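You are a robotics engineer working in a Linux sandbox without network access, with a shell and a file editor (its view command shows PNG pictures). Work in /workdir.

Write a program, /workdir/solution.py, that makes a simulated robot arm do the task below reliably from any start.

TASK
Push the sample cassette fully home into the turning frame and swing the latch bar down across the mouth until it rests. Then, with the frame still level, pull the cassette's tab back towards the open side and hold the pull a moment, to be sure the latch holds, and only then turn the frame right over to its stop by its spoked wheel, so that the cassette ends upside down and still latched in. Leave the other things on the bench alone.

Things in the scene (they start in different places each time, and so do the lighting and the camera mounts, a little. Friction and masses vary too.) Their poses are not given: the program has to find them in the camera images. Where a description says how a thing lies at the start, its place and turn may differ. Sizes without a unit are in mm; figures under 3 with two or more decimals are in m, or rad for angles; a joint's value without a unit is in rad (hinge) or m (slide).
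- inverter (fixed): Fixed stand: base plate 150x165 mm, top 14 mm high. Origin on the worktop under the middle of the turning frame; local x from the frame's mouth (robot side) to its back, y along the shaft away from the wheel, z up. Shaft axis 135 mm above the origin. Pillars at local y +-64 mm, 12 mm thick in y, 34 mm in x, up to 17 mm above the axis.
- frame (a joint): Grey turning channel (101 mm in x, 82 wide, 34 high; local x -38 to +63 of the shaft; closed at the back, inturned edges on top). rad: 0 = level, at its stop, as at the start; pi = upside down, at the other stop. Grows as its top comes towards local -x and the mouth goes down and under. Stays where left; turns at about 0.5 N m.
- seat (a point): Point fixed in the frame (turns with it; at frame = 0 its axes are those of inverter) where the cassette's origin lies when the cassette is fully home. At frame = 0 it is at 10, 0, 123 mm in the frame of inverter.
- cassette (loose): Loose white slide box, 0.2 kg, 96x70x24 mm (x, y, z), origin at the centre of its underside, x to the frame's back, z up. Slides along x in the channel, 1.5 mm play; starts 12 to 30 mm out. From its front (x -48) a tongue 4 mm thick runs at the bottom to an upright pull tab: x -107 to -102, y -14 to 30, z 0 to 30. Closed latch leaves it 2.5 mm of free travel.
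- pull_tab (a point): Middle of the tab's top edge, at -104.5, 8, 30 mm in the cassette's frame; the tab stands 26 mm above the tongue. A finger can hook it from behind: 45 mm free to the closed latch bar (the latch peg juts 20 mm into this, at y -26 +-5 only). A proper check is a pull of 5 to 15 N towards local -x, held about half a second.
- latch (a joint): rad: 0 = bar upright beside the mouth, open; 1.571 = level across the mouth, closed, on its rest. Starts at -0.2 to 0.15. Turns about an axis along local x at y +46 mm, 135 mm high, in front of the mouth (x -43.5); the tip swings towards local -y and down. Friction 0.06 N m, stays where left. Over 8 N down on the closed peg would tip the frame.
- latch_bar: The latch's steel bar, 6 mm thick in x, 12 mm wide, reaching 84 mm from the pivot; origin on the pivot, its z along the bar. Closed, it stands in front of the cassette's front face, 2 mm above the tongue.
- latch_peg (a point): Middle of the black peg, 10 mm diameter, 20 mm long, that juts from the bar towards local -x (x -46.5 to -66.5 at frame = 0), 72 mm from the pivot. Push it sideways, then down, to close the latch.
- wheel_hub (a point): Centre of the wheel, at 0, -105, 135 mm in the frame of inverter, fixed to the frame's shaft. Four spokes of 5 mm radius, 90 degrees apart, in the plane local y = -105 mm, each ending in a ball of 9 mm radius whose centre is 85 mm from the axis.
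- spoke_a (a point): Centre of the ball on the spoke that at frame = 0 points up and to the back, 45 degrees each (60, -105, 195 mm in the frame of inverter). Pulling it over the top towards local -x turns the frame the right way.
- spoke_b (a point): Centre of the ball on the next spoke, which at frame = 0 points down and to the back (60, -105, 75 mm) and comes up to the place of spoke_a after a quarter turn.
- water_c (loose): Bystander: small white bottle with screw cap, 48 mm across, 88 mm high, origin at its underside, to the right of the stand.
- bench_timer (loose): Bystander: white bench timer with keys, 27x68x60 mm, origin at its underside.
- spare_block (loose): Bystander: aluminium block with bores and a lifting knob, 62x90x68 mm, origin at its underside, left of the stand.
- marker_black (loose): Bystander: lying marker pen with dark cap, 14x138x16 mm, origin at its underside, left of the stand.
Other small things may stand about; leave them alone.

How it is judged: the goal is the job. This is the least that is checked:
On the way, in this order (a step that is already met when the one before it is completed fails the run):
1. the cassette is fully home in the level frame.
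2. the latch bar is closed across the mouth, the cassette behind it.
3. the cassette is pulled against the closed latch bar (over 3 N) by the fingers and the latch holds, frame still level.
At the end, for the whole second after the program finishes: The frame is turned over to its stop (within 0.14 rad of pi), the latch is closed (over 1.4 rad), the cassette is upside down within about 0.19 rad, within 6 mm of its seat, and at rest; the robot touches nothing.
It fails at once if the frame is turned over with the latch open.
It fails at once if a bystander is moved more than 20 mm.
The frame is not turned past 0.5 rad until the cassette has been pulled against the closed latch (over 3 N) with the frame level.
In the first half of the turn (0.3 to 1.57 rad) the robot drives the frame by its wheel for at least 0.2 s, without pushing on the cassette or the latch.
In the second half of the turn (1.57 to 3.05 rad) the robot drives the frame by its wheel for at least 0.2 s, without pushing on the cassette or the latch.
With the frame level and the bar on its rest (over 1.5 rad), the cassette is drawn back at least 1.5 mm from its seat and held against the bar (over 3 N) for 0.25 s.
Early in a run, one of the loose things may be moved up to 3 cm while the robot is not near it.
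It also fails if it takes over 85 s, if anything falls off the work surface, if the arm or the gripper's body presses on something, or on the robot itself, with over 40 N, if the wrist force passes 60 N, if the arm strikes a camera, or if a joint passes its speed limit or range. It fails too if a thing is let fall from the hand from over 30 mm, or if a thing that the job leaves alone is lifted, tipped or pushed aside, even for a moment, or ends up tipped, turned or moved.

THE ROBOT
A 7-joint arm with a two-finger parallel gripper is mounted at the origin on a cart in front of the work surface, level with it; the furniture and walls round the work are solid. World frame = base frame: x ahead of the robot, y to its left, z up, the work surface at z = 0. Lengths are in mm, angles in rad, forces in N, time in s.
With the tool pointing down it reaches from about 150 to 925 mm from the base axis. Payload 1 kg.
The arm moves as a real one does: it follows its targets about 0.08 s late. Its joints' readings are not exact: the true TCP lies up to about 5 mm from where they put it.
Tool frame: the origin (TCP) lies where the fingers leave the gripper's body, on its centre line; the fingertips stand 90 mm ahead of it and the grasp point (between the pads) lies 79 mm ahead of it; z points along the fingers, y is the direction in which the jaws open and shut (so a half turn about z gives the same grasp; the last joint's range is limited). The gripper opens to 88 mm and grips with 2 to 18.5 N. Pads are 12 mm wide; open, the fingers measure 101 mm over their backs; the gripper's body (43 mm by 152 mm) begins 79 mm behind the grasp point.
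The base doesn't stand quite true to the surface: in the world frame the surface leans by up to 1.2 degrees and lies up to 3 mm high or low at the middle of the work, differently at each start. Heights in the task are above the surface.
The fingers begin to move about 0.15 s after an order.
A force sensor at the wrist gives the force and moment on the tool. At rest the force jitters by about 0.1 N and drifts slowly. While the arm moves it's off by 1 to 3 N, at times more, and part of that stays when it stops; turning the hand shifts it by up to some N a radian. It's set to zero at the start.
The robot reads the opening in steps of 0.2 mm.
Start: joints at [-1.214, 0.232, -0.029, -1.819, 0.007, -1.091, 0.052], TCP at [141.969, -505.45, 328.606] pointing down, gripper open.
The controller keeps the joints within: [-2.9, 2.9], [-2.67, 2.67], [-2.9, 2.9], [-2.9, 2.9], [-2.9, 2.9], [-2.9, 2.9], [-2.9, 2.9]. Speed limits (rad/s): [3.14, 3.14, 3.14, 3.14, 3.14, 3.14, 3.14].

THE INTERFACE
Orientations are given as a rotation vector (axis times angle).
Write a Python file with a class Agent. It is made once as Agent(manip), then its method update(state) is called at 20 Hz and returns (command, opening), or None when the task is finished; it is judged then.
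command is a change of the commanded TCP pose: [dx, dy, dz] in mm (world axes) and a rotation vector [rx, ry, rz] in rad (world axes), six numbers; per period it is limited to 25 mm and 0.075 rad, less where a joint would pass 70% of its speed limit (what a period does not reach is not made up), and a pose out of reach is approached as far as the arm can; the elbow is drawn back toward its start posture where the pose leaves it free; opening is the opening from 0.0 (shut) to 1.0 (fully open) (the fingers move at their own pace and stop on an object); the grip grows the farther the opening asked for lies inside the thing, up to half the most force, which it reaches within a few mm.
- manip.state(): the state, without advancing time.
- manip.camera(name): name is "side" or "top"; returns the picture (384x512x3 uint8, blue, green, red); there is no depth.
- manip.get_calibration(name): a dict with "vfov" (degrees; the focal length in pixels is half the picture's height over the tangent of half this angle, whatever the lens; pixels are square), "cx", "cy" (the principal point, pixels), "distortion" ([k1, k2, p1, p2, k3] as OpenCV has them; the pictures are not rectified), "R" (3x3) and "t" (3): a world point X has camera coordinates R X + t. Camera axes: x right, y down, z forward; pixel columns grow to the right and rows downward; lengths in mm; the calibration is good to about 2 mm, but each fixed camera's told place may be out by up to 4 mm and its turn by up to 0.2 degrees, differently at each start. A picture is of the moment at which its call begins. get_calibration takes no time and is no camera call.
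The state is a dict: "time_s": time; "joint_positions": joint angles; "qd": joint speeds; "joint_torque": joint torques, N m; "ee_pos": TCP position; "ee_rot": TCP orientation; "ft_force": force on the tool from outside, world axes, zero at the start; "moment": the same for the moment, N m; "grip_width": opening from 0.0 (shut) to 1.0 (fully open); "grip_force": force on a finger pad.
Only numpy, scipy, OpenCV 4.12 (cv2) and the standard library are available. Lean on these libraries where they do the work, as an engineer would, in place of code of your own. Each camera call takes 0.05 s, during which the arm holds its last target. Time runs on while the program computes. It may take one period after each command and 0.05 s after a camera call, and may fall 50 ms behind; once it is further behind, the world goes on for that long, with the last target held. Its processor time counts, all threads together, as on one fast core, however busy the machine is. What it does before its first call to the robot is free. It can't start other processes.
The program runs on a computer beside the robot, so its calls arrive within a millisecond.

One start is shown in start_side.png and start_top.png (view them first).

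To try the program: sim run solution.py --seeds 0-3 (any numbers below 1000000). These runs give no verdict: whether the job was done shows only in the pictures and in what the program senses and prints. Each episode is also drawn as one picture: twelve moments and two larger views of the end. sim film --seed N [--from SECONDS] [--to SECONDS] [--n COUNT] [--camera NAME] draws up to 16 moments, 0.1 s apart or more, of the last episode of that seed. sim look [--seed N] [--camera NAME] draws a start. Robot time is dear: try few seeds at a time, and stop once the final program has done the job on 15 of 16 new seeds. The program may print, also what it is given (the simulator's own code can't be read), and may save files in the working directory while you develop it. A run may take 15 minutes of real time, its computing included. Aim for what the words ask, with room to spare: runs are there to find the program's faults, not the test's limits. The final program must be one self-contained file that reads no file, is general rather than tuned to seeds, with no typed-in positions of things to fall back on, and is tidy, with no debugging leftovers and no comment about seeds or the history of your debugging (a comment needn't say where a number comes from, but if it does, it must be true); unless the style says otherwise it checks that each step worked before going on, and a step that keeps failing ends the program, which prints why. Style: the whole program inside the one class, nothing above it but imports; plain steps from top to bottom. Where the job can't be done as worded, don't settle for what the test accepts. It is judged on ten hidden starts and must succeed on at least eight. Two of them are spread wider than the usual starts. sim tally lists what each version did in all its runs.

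View /workdir/start_side.png

View /workdir/start_top.png

```bash
cd /workdir; ls -la; sim --help; sim run --help; sim look --help; sim film --help; nproc; python3 -V
```

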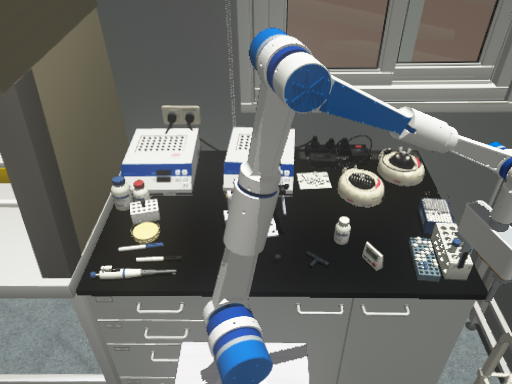

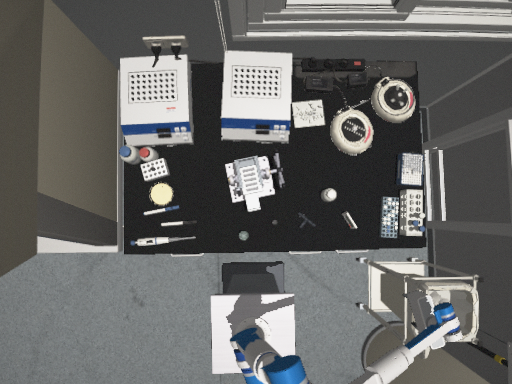

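```text
total 568
drwxr-xr-x  3 agent agent   4096 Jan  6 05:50 .
drwxr-xr-x 23 root  root    4096 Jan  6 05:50 ..
drwxr-xr-x  2 agent agent   4096 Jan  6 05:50 pics
-rw-r--r--  1 agent agent 236562 Jan  1  1970 start_side.png
-rw-r--r--  1 agent agent 329504 Jan  1  1970 start_top.png
usage: sim [-h] {run,look,film,tally} ...

positional arguments:
  {run,look,film,tally}

options:
  -h, --help            show this help message and exit
usage: sim run [-h] [--seeds SEEDS] [--film] program

positional arguments:
  program

options:
  -h, --help     show this help message and exit
  --seeds SEEDS
  --film
usage: sim look [-h] [--seed SEED] [--camera CAMERA]

options:
  -h, --help       show this help message and exit
  --seed SEED
  --camera CAMERA
usage: sim film [-h] [--seed SEED] [--from START] [--to STOP] [--n N]
                [--camera CAMERA]

options:
  -h, --help       show this help message and exit
  --seed SEED
  --from START
  --to STOP
  --n N
  --camera CAMERA
4
Python 3.13.15
```

```bash
cd /workdir; cat > grab.py <<'E'
import numpy as np, cv2, pickle, time, os
class Agent:
    def __init__(s,m):
        s.m=m
    def update(s,st):
        d={'st':st}
        for n in('top','side'):
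            d[n]=[s.m.camera(n) for _ in range(2)]; d[n+'c']=s.m.get_calibration(n)
        print(st, d['topc'], d['sidec'])
        pickle.dump(d,open('data/g%d.pkl'%time.time_ns(),'wb'))
        return None
E
mkdir -p data; sim run grab.py --seeds 0-1; ls data pics; python3 -c "
import cv2
i=cv2.imread('start_top.png');cv2.imwrite('z.png',cv2.resize(i[135:235,205:305],None,fx=9,fy=9,interpolation=cv2.INTER_CUBIC))"; sim look --seed 2; pip list 2>/dev/null
```

View /workdir/z.png

```text
seed 0: ran (1.5 s)
  peaks (forces smoothed over 0.04 s; joint_speed as a share of its limit): {'wrist_N': 0.01, 'joint_speed': 0.0}
  printed:
    {'time_s': 0.0, 'joint_positions': array([-1.21349753,  0.23215637, -0.02862563, -1.82031551,  0.00759698,
           -1.09104339,  0.0521036 ]), 'qd': array([-3.52368197e-03, -1.49340299e-03, -2.96595357e-03,  1.42885860e-05,
            1.68257271e-03,  5.06876667e-03, -1.11590399e-04]), 'joint_torque': array([ -0.0848677 , -10.78415978,  -0.36840837,   5.84913564,
            -0.22908498,   0.0268288 ,   0.02845878]), 'ee_pos': array([ 141.9219414 , -505.09248695,  327.8832593 ]), 'ee_rot': array([-2.50292857e+00,  1.89677629e+00,  2.23362340e-03]), 'ft_force': array([0., 0., 0.]), 'moment': array([-0.00231872, -0.00149984, -0.00348773]), 'grip_force': 0.0, 'grip_width': 1.0007149341806627} {'vfov': 53.03539640104972, 'cx': 255.99121330318312, 'cy': 188.7699243047949, 'distortion': array([-0.07552024,  0.        ,  0.        ,  0.        ,  0.        ]), 'R': array([[ 0.00411041, -0.99994662, -0.00947995],
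           [-0.99878977, -0.00364066, -0.04904835],
           [ 0.04901121,  0.00967008, -0.99875142]]), 't': array([ -18.50669049,  547.0210031 , 1430.46383507])} {'vfov': 47.813174139446005, 'cx': 259.276260639971, 'cy': 198.13040732619862, 'distortion': array([0.04070441, 0.        , 0.        , 0.        , 0.        ]), 'R': array([[-0.00380024, -0.99962993, -0.02693633],
           [-0.64436567,  0.0230466 , -0.76437016],
           [ 0.76470808,  0.01445206, -0.64421479]]), 't': array([ -42.16725337,  446.98312518, 1015.31386196])}
seed 1: ran (1.5 s)
  peaks (forces smoothed over 0.04 s; joint_speed as a share of its limit): {'wrist_N': 0.01, 'joint_speed': 0.0}
  printed:
    {'time_s': 0.0, 'joint_positions': array([-1.21351408,  0.23216418, -0.02865058, -1.82031677,  0.00758116,
           -1.0906997 ,  0.05209923]), 'qd': array([-0.00310938, -0.00010676,  0.00386243,  0.00266644,  0.00227386,
            0.00321689,  0.00143373]), 'joint_torque': array([  0.14307232, -10.85452861,  -0.23610883,   5.8625781 ,
            -0.18412149,   0.03012602,   0.02791264]), 'ee_pos': array([ 141.92049959, -505.16200704,  327.87966138]), 'ee_rot': array([-2.50306414e+00,  1.89693654e+00,  1.81640237e-03]), 'ft_force': array([0., 0., 0.]), 'moment': array([ 0.00344172, -0.00787451,  0.00232975]), 'grip_force': 0.0, 'grip_width': 1.0007149341806627} {'vfov': 53.03539640104972, 'cx': 255.99121330318312, 'cy': 188.7699243047949, 'distortion': array([-0.07552024,  0.        ,  0.        ,  0.        ,  0.        ]), 'R': array([[-0.01925236, -0.99977559,  0.00883872],
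           [-0.99978229,  0.01917986, -0.00821572],
           [ 0.00804435, -0.00899496, -0.99992719]]), 't': array([ -27.15007621,  514.349227  , 1445.81216123])} {'vfov': 47.813174139446005, 'cx': 259.276260639971, 'cy': 198.13040732619862, 'distortion': array([0.04070441, 0.        , 0.        , 0.        , 0.        ]), 'R': array([[-0.00979494, -0.99993901, -0.00510313],
           [-0.67843881,  0.01039457, -0.73458338],
           [ 0.73459162, -0.00373304, -0.67849924]]), 't': array([ -48.92062669,  449.72899262, 1033.30680411])}
2 run
data:
g1799214678880994535.pkl
g1799214678900954196.pkl

pics:
picture: /workdir/pics/look_1.png
```

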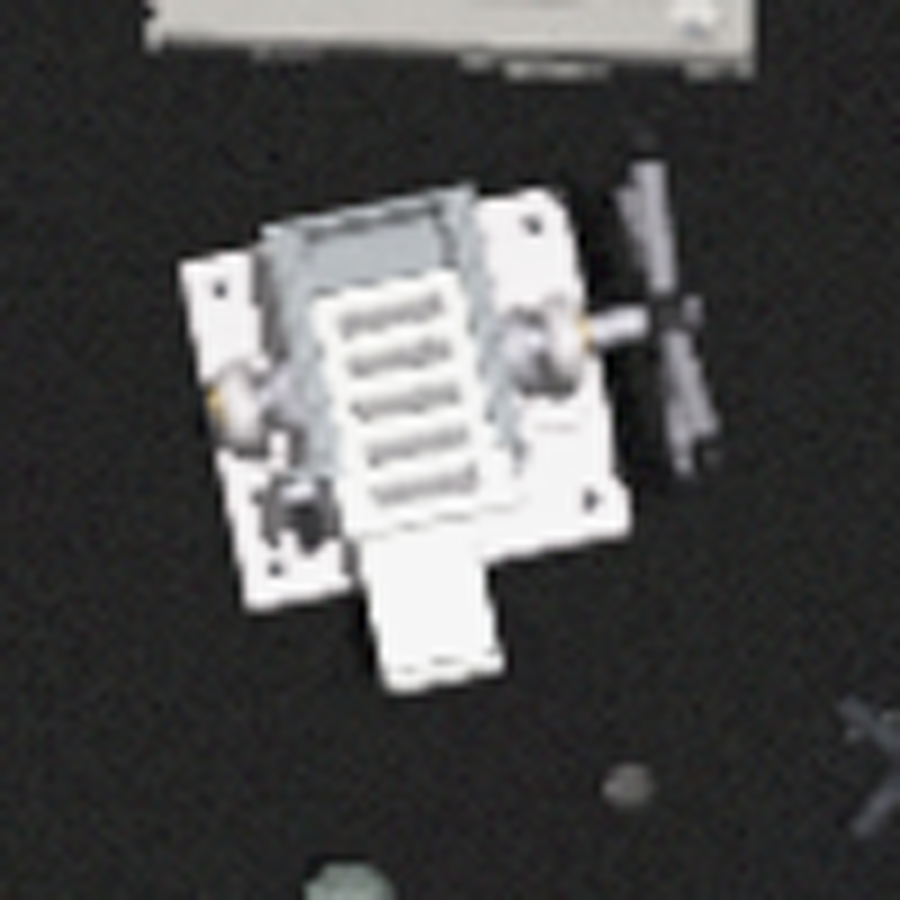

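```bash
cd /workdir; for s in 0 1 3 4 5 6 7 8 9 10 11 12; do sim look --seed $s --camera top; done; python3 -c "
import cv2,glob
for f in sorted(glob.glob('pics/*')): print(f,cv2.imread(f).shape)"; sim tally
```

View /workdir/pics/look_1.png

```text
picture: /workdir/pics/look_2.png
picture: /workdir/pics/look_3.png
picture: /workdir/pics/look_4.png
picture: /workdir/pics/look_5.png
picture: /workdir/pics/look_6.png
picture: /workdir/pics/look_7.png
picture: /workdir/pics/look_8.png
picture: /workdir/pics/look_9.png
picture: /workdir/pics/look_10.png
picture: /workdir/pics/look_11.png
picture: /workdir/pics/look_12.png
picture: /workdir/pics/look_13.png
pics/look_1.png (384, 512, 3)
pics/look_10.png (384, 512, 3)
pics/look_11.png (384, 512, 3)
pics/look_12.png (384, 512, 3)
pics/look_13.png (384, 512, 3)
pics/look_2.png (384, 512, 3)
pics/look_3.png (384, 512, 3)
pics/look_4.png (384, 512, 3)
pics/look_5.png (384, 512, 3)
pics/look_6.png (384, 512, 3)
pics/look_7.png (384, 512, 3)
pics/look_8.png (384, 512, 3)
pics/look_9.png (384, 512, 3)
version 1, grab.py: 2 runs, on seeds 0-1; peak wrist force 0 N, highest fall 0 mm, largest shift of a thing to be left alone 0 mm
The program as it stands hasn't run.
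```

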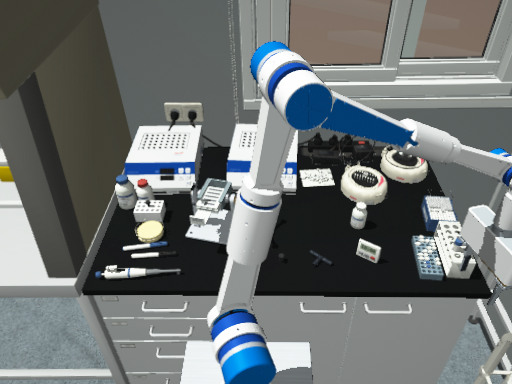

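```bash
cd /workdir; python3 -c "
import cv2,numpy as np
im=[cv2.resize(cv2.imread(f'pics/look_{i}.png')[115:265,160:350],None,fx=2.5,fy=2.5,interpolation=cv2.INTER_CUBIC) for i in range(2,14)]
cv2.imwrite('z.png',np.vstack([np.hstack(im[i:i+4]) for i in (0,4,8)]))"
```

View /workdir/z.png

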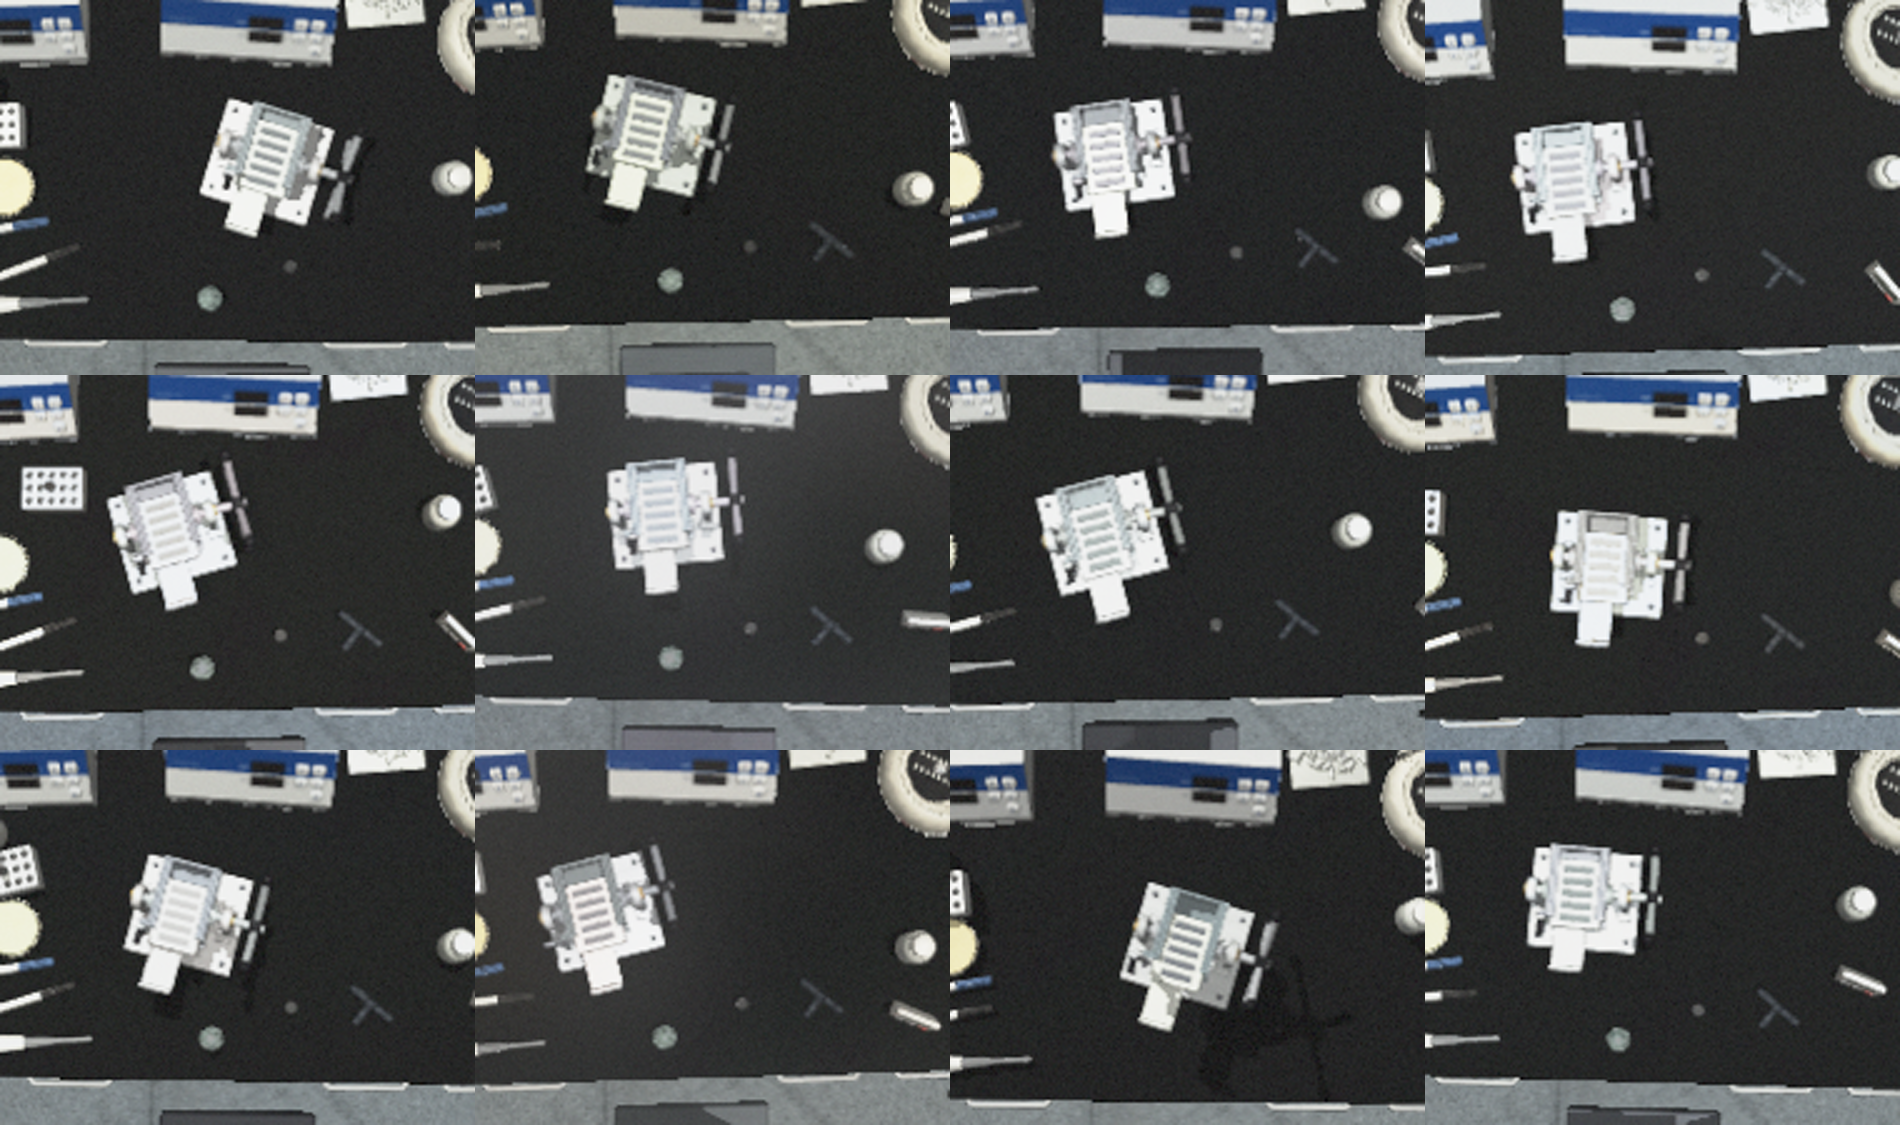

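```bash
cd /workdir; cat > vis.py <<'E'
import numpy as np, cv2, pickle, glob, time
from scipy import ndimage, optimize
def proj(c,P):
    f=192/np.tan(np.radians(c['vfov'])/2)
    K=np.array([[f,0,c['cx']],[0,f,c['cy']],[0,0,1]])
    return cv2.projectPoints(np.asarray(P,float).reshape(-1,3),cv2.Rodrigues(c['R'])[0],np.array(c['t'],float),K,c['distortion'])[0].reshape(-1,2)
def rect(img,c,p,z,half=160,res=0.4):
    g=np.arange(half,-half,-res);X,Y=np.meshgrid(g,g,indexing='ij')
    cs,sn=np.cos(p[2]),np.sin(p[2])
    P=np.stack([p[0]+cs*X-sn*Y,p[1]+sn*X+cs*Y,X*0+z],-1)
    uv=proj(c,P).reshape(*X.shape,2).astype('f4')
    o=cv2.remap(img,uv[...,0],uv[...,1],cv2.INTER_CUBIC)
    return o
if __name__=='__main__':
  out=[]
  for f in sorted(glob.glob('data/g*'))[:2]:
    d=pickle.load(open(f,'rb'));c=d['topc'];img=d['top'][0]
    gray=cv2.cvtColor(img,cv2.COLOR_BGR2GRAY)
    r=rect(gray,c,(540,0,0),14,150,1.)
    m=(r>110).astype('u1');m=cv2.morphologyEx(m,cv2.MORPH_CLOSE,np.ones((3,3)))
    best=(-1,)
    for yaw in np.arange(-.5,.5,.01):
        T=np.zeros((240,240),'f4');pts=cv2.boxPoints(((120,120),(165,150),-np.degrees(yaw)));cv2.fillConvexPoly(T,np.int32(pts*16),1,shift=4)
        s=cv2.matchTemplate(np.pad(m,60).astype('f4'),T,cv2.TM_CCOEFF_NORMED);_,v,_,l=cv2.minMaxLoc(s)
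        if v>best[0]:best=(v,540+150-(l[1]+60),150-(l[0]+60),yaw)
    print(best);row=[]
    for z in(14,148):
        o=rect(img,c,best[1:],z)
        def R(x0,x1,y0,y1,col): cv2.rectangle(o,(int((160-y0)/.4),int((160-x0)/.4)),(int((160-y1)/.4),int((160-x1)/.4)),col,1)
        if z==14:R(-75,75,-82.5,82.5,(0,0,255))
        else:
            R(-38,63,-41,41,(0,0,255));R(-17,17,58,70,(0,0,255));R(-17,17,-58,-70,(0,0,255));R(-60,60,-110,-100,(0,255,0));R(-127,-109,-14,30,(0,255,0))
        row.append(o)
    out.append(np.hstack(row))
  cv2.imwrite('z.png',np.vstack(out))
E
python3 vis.py
```

View /workdir/z.png

```text
(0.8772668838500977, 583, -54, np.float64(-0.2899999999999998))
(0.8146998286247253, 591, 59, np.float64(-0.2599999999999998))
```

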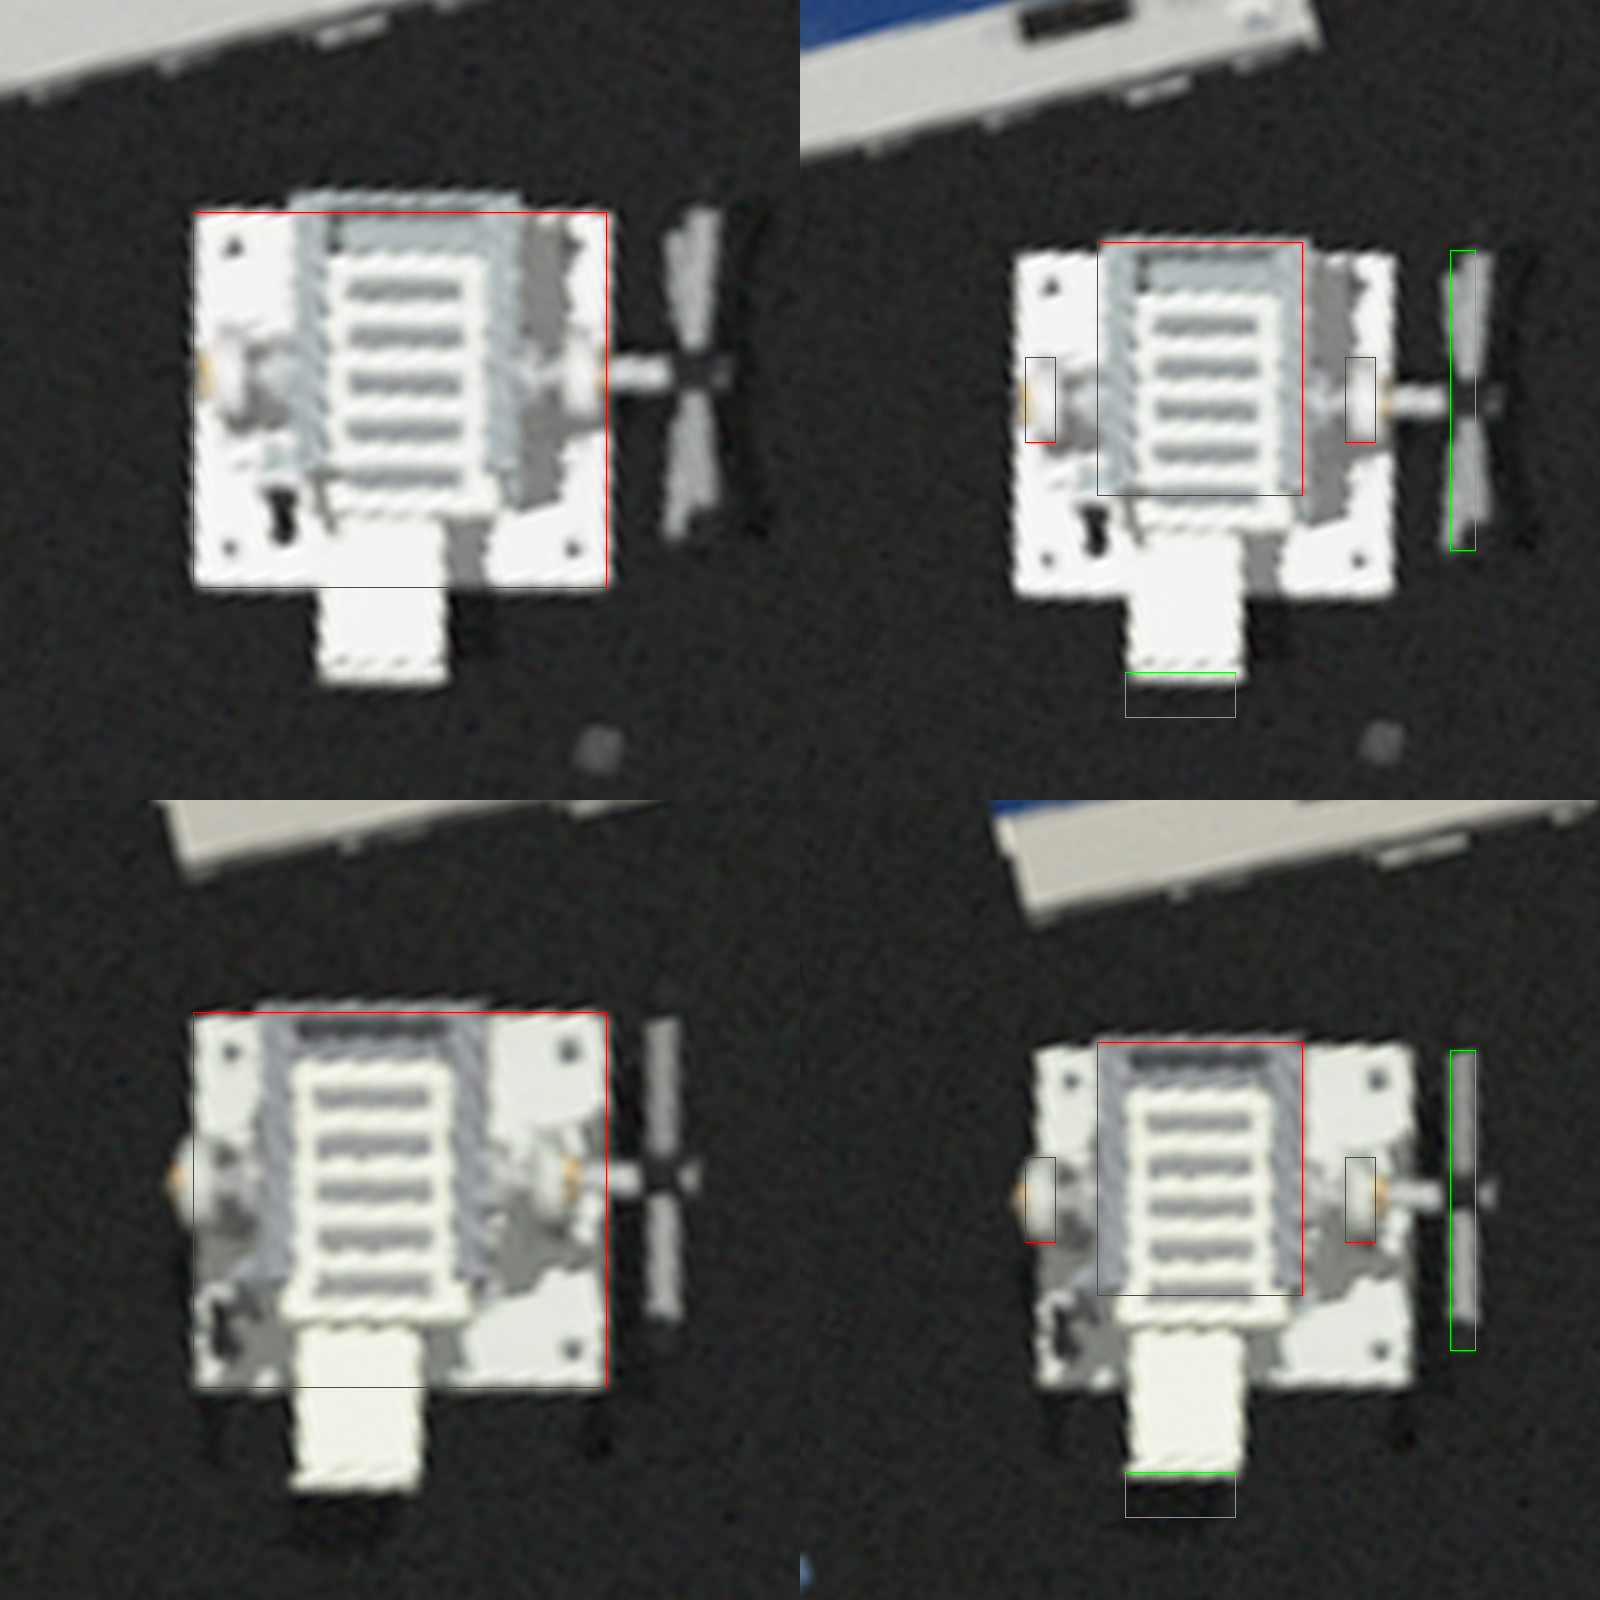

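```bash
cd /workdir; cat > base.py <<'E'
import cv2
import numpy as np
from scipy import ndimage, optimize
from scipy.spatial.transform import Rotation


class Agent:
    DT = 0.05
    FINGER = 90.0
    def __init__(self, manip):
        self.manip = manip
        self.steps = self.job()
        self.opening = 1.0

    def update(self, state):
        self.state = state
        try:
            return next(self.steps), self.opening
        except StopIteration:
            return None
        except RuntimeError as why:
            print("Stopped:", why)
            return None

    def find_stand(self):
        cal = self.manip.get_calibration("top")
        grey = np.mean([cv2.cvtColor(self.manip.camera("top"), cv2.COLOR_BGR2GRAY) for _ in range(3)], axis=0)
        focal = grey.shape[0] / 2 / np.tan(np.radians(cal["vfov"]) / 2)
        lens = np.array([[focal, 0, cal["cx"]], [0, focal, cal["cy"]], [0, 0, 1]])
        turn = Rotation.from_matrix(cal["R"]).as_rotvec()

        def sample(image, points):
            pixels = cv2.projectPoints(points.reshape(-1, 3), turn, np.array(cal["t"], float), lens,
                                       np.array(cal["distortion"], float))[0].reshape(-1, 2)
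            return ndimage.map_coordinates(image, pixels.T[::-1], order=1).reshape(points.shape[:-1])

        cell = 4.0
        xs, ys = np.arange(250, 950, cell), np.arange(-500, 500, cell)
        plan = np.stack(np.meshgrid(xs, ys, [14.0], indexing="ij"), axis=-1)[:, :, 0]
        dark, light = np.percentile(sample(grey, plan), [25, 97])
        bright = np.clip((grey - dark) / (0.5 * (light - dark)), 0, 1)
        plan = sample(bright, plan).astype(np.float32)
        span = np.arange(-140, 141, cell)
        gx, gy = np.meshgrid(span, span, indexing="ij")
        best = (-1.0, None)
        for yaw in np.arange(-0.8, 0.81, 0.04):
            x, y = np.cos(yaw) * gx + np.sin(yaw) * gy, np.cos(yaw) * gy - np.sin(yaw) * gx
            shape = ((abs(x) < 75) & (abs(y) < 82.5)) | ((-120 < x) & (x < 0) & (abs(y - 8) < 24))
            near = (-135 < x) & (x < 100) & (abs(y) < 105)
            weight = np.where(shape, 0.5 / shape.sum(), -0.5 * near / (near & ~shape).sum())
            match = 2 * cv2.matchTemplate(plan, weight.astype(np.float32), cv2.TM_CCORR)
            _, score, _, (j, i) = cv2.minMaxLoc(match)
            if score > best[0]:
                best = (score, [xs[i] - span[0], ys[j] - span[0], yaw])
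        # (start, end, outward normal)
        edges = [((-72, 82.5, 14), (-25, 82.5, 14), (0, 1, 0)), ((25, 82.5, 14), (72, 82.5, 14), (0, 1, 0)),
                 ((-72, -82.5, 14), (-25, -82.5, 14), (0, -1, 0)), ((25, -82.5, 14), (72, -82.5, 14), (0, -1, 0)),
                 ((-75, 50, 14), (-75, 80, 14), (-1, 0, 0)), ((-75, -80, 14), (-75, -35, 14), (-1, 0, 0)),
                 ((75, 58, 14), (75, 80, 14), (1, 0, 0)), ((75, -80, 14), (75, -58, 14), (1, 0, 0))]
        points = np.concatenate([np.linspace(a, b, 20) for a, b, _ in edges])
        normals = np.repeat([n for _, _, n in edges], 20, axis=0)
        across = np.stack([points + d * normals for d in (-3.5, -1.5, 1.5, 3.5)])

        def blur(pose):
            world = across @ Rotation.from_euler("z", pose[2] / 100).as_matrix().T + [pose[0], pose[1], 0]
            levels = sample(bright, world)
            return levels[2:].mean() - levels[:2].mean()

        start = np.array(best[1]) * [1, 1, 100]
        fit = optimize.minimize(blur, start, method="Nelder-Mead", options={
            "initial_simplex": start + 3 * np.vstack([np.zeros(3), np.eye(3)]), "xatol": 0.05, "fatol": 1e-4})
        self.dbg=(best,fit.x,fit.fun,dark,light)
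        self.origin = np.array([fit.x[0], fit.x[1], 0.0])
        self.axes = Rotation.from_euler("z", fit.x[2] / 100)
E
cat > tv.py <<'E'
import pickle,glob,cv2,time,numpy as np,sys
from base import Agent
from vis import rect
ds=[pickle.load(open(f,'rb')) for f in sorted(glob.glob('data/g*'))]
class M:
    def __init__(s,i,c):s.i,s.c=i,c
    def camera(s,n):return s.i
    def get_calibration(s,n):return s.c
out=[]
for k in range(2,14):
    img=cv2.imread(f'pics/look_{k}.png');c=ds[0 if k==2 else 1]['topc']
    a=Agent.__new__(Agent);a.manip=M(img,c);t=time.time();a.find_stand();print(np.round(a.dbg[0][0],2),np.round(a.dbg[0][1],2),*[np.round(x,2) for x in a.dbg[1:]],round(time.time()-t,2))
    o=rect(img,c,(*a.origin[:2],a.axes.as_rotvec()[2]),14,120,.5)
    cv2.rectangle(o,(75,90),(405,390),(0,0,255),1);out.append(o)
cv2.imwrite('z.png',np.vstack([np.hstack(out[i:i+4]) for i in (0,4,8)]))
E
python3 tv.py
```

View /workdir/z.png

```text
0.87 [ 5.86e+02 -5.60e+01 -3.20e-01] [582.78 -54.68 -29.06] -0.61 37.07 235.04 0.1
0.83 [ 5.94e+02  6.00e+01 -2.80e-01] [590.42  59.15 -25.5 ] -0.69 35.54 234.04 0.06
0.82 [5.62e+02 8.00e+01 8.00e-02] [561.05  77.28  11.81] -0.76 36.75 237.31 0.07
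0.82 [5.30e+02 1.04e+02 4.00e-02] [527.67  99.32   9.33] -0.69 41.06 235.42 0.07
0.86 [5.58e+02 6.80e+01 2.40e-01] [557.87  66.06  25.78] -0.75 40.86 234.85 0.07
0.8 [5.86e+02 4.00e+01 4.00e-02] [581.99  37.84   7.3 ] -0.71 51.9 228.02 0.07
0.84 [5.58e+02 9.60e+01 2.00e-01] [556.62  95.13  23.63] -0.6 37.93 234.63 0.07
0.87 [ 5.1e+02  5.2e+01 -1.2e-01] [508.9   48.11  -9.34] -0.76 39.92 234.35 0.07
0.82 [ 5.5e+02  4.4e+01 -3.2e-01] [545.77  40.91 -27.88] -0.76 37.54 231.68 0.07
0.75 [5.54e+02 1.40e+02 2.00e-01] [552.03 134.7   23.44] -0.61 43.65 233.0 0.07
0.84 [ 4.98e+02 -2.80e+01 -3.20e-01] [498.88 -30.44 -30.9 ] -0.69 35.29 232.31 0.07
0.82 [ 5.74e+02  8.80e+01 -1.60e-01] [567.87  83.6  -10.01] -0.77 37.04 233.21 0.07
```

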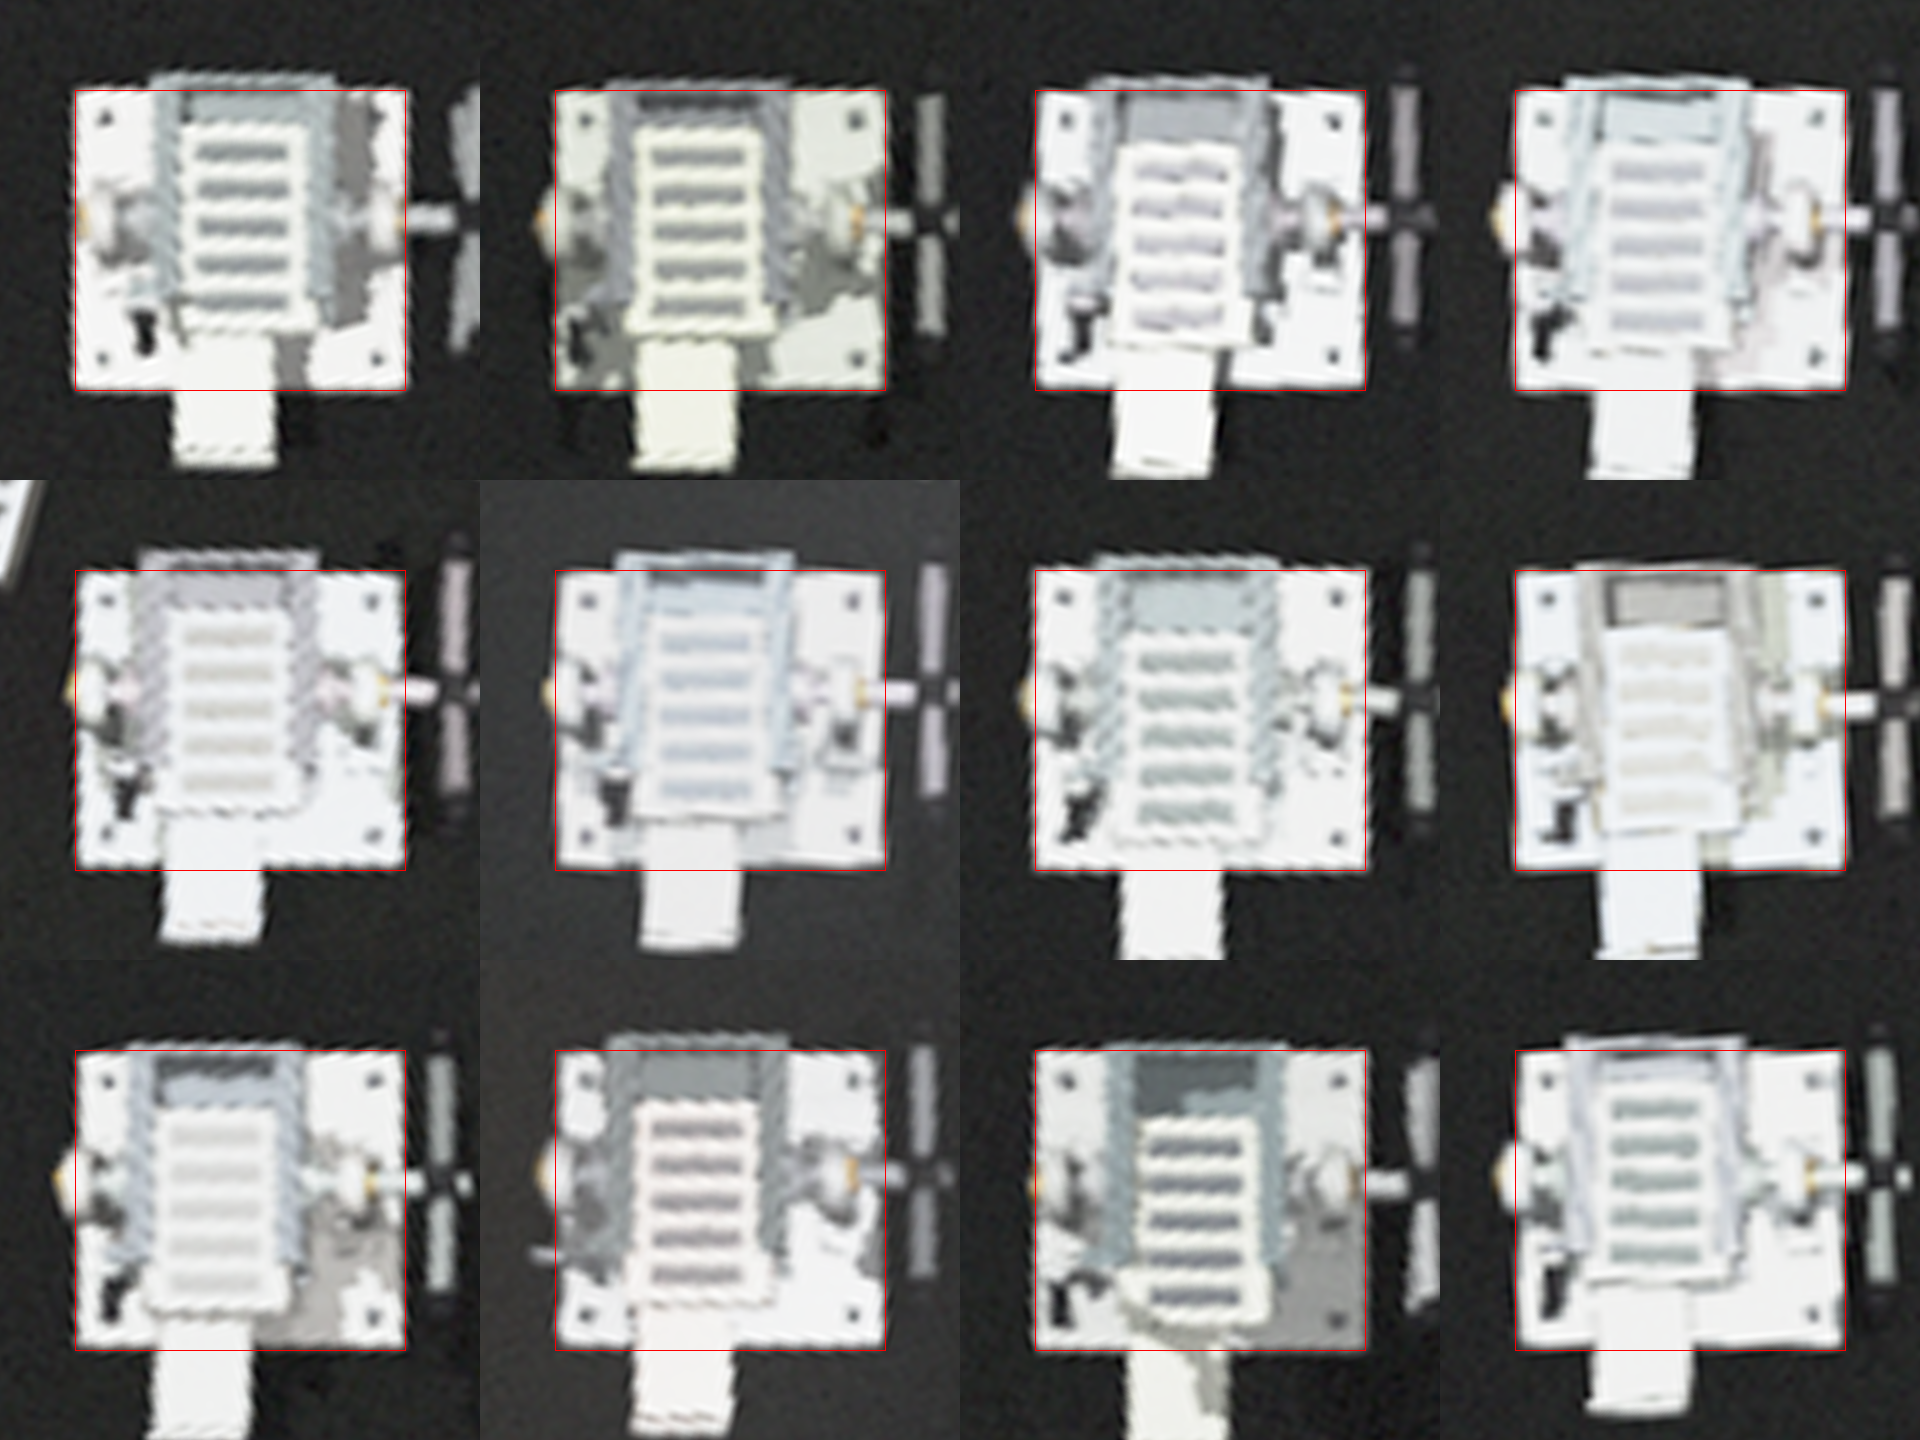

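```bash
cd /workdir; cp base.py probe.py; cat >> probe.py <<'E'

    def tip(self):
        hand = Rotation.from_rotvec(self.state["ee_rot"])
        return self.axes.inv().apply(self.state["ee_pos"] + hand.apply([0, 0, self.FINGER]) - self.origin)
    def force(self):
        return self.axes.inv().apply(self.state["ft_force"])
    def step(self, d, r=(0,0,0)):
        self.log.append((self.state["time_s"],*self.tip(),*self.force(),*d,*self.state["moment"],self.state['grip_width'],*self.state['ee_rot'],*self.state['joint_positions']))
        return np.r_[self.axes.apply(d), r]
    def wait(self,n):
        for _ in range(n): yield self.step(np.zeros(3))
    def go(self,p,v=120,turn=np.zeros(3)):
        d=np.array(p,float)-self.tip(); n=int(np.linalg.norm(d)/v*1.57/self.DT)+6
        for s in np.diff((1-np.cos(np.linspace(0,np.pi,n+1)))/2): yield self.step(d*s,turn*s)
        yield from self.wait(5)
    def touch(self,d,L,v=8,F=4):
        yield from self.wait(3)
        f0=self.force();d=np.array(d,float)
        for i in range(int(L/v/self.DT)):
            if -(self.force()-f0)@d>F:break
            yield self.step(d*v*self.DT)
        yield from self.wait(6)
        print(round(self.state['time_s'],2),'touch',d,self.tip().round(2),(self.force()-f0).round(2))
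        for i in range(8): yield self.step(-d*.4)
        yield from self.wait(3)
    def job(self):
        import pickle
        self.log=[];pics=[]
        self.find_stand(); self.opening=0.
        want=self.axes*Rotation.from_euler("x",np.pi)
        turn=(want*Rotation.from_rotvec(self.state["ee_rot"]).inv()).as_rotvec()
        pics.append(self.manip.camera('side'))
        yield from self.go([-150,0,270],300,turn)
        yield from self.go([5,0,270])
        yield from self.go([5,0,168])
        pics+= [self.manip.camera('side'),self.manip.camera('top')]
        yield from self.touch([0,0,-1],35)
        self.origin[2]+=self.tip()[2]-3-147
        yield from self.go([5,0,175])
        yield from self.go([90,0,175])
        for z in (147,135):
            yield from self.go([90 if z==147 else 74,0,z])
            yield from self.touch([-1,0,0],35)
        yield from self.go([90,66,143])
        yield from self.go([45,66,143])
        yield from self.touch([0,-1,0],35)
        p=self.tip();p[2]=130
        yield from self.go(p)
        yield from self.touch([0,-1,0],35)
        yield from self.go([45,60,175])
        yield from self.go([45,-64,175])
        yield from self.go([45,-64,143])
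        yield from self.touch([0,1,0],35)
        yield from self.go([45,-60,260])
        yield from self.go([-170,0,260],200)
        yield from self.go([-150,0,137])
        yield from self.touch([1,0,0],70,15,7)
        yield from self.go([-170,0,260])
        yield from self.go([-200,-280,330],250,np.array([0,0,-.5]))
        pics+= [self.manip.camera('side'),self.manip.camera('top')]
        self.opening=1.
        yield from self.wait(20)
        pics+= [self.manip.camera('side'),self.manip.camera('top')]
        pickle.dump((np.array(self.log),pics),open('data/probe.pkl','wb'))
E
sim run probe.py --seeds 0; ls pics; python3 -c "import matplotlib"
```

```text
seed 0: ran (55.65 s)
  peaks (forces smoothed over 0.04 s; joint_speed as a share of its limit): {'wrist_N': 11.94, 'joint_speed': 0.14}
  printed:
    10.9 touch [ 0.  0. -1.] [5.5400e+00 4.0000e-02 1.5186e+02] [-1.69  0.15  6.03]
    18.2 touch [-1.  0.  0.] [ 6.876e+01 -7.000e-02  1.472e+02] [ 6.2   0.2  -4.49]
    20.9 touch [-1.  0.  0.] [ 68.84   0.73 134.49] [ 6.31  0.64 -4.46]
    27.15 touch [ 0. -1.  0.] [ 45.03  48.05 143.1 ] [ 0.32  5.53 -1.01]
    29.6 touch [ 0. -1.  0.] [ 45.82  48.61 130.46] [-0.35  4.67  3.  ]
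    37.05 touch [0. 1. 0.] [ 45.05 -48.23 143.32] [-0.07 -5.43 -0.21]
    47.9 touch [1. 0. 0.] [-102.94   -0.98  136.34] [-9.07 -0.57  6.82]
seed 0 drawn, picture: /workdir/pics/film_3_0.png
1 run
film_3_0.png
look_1.png
look_10.png
look_11.png
look_12.png
look_13.png
look_2.png
look_3.png
look_4.png
look_5.png
look_6.png
look_7.png
look_8.png
look_9.png
Traceback (most recent call last):
  File "<string>", line 1, in <module>
    import matplotlib
ModuleNotFoundError: No module named 'matplotlib'
```

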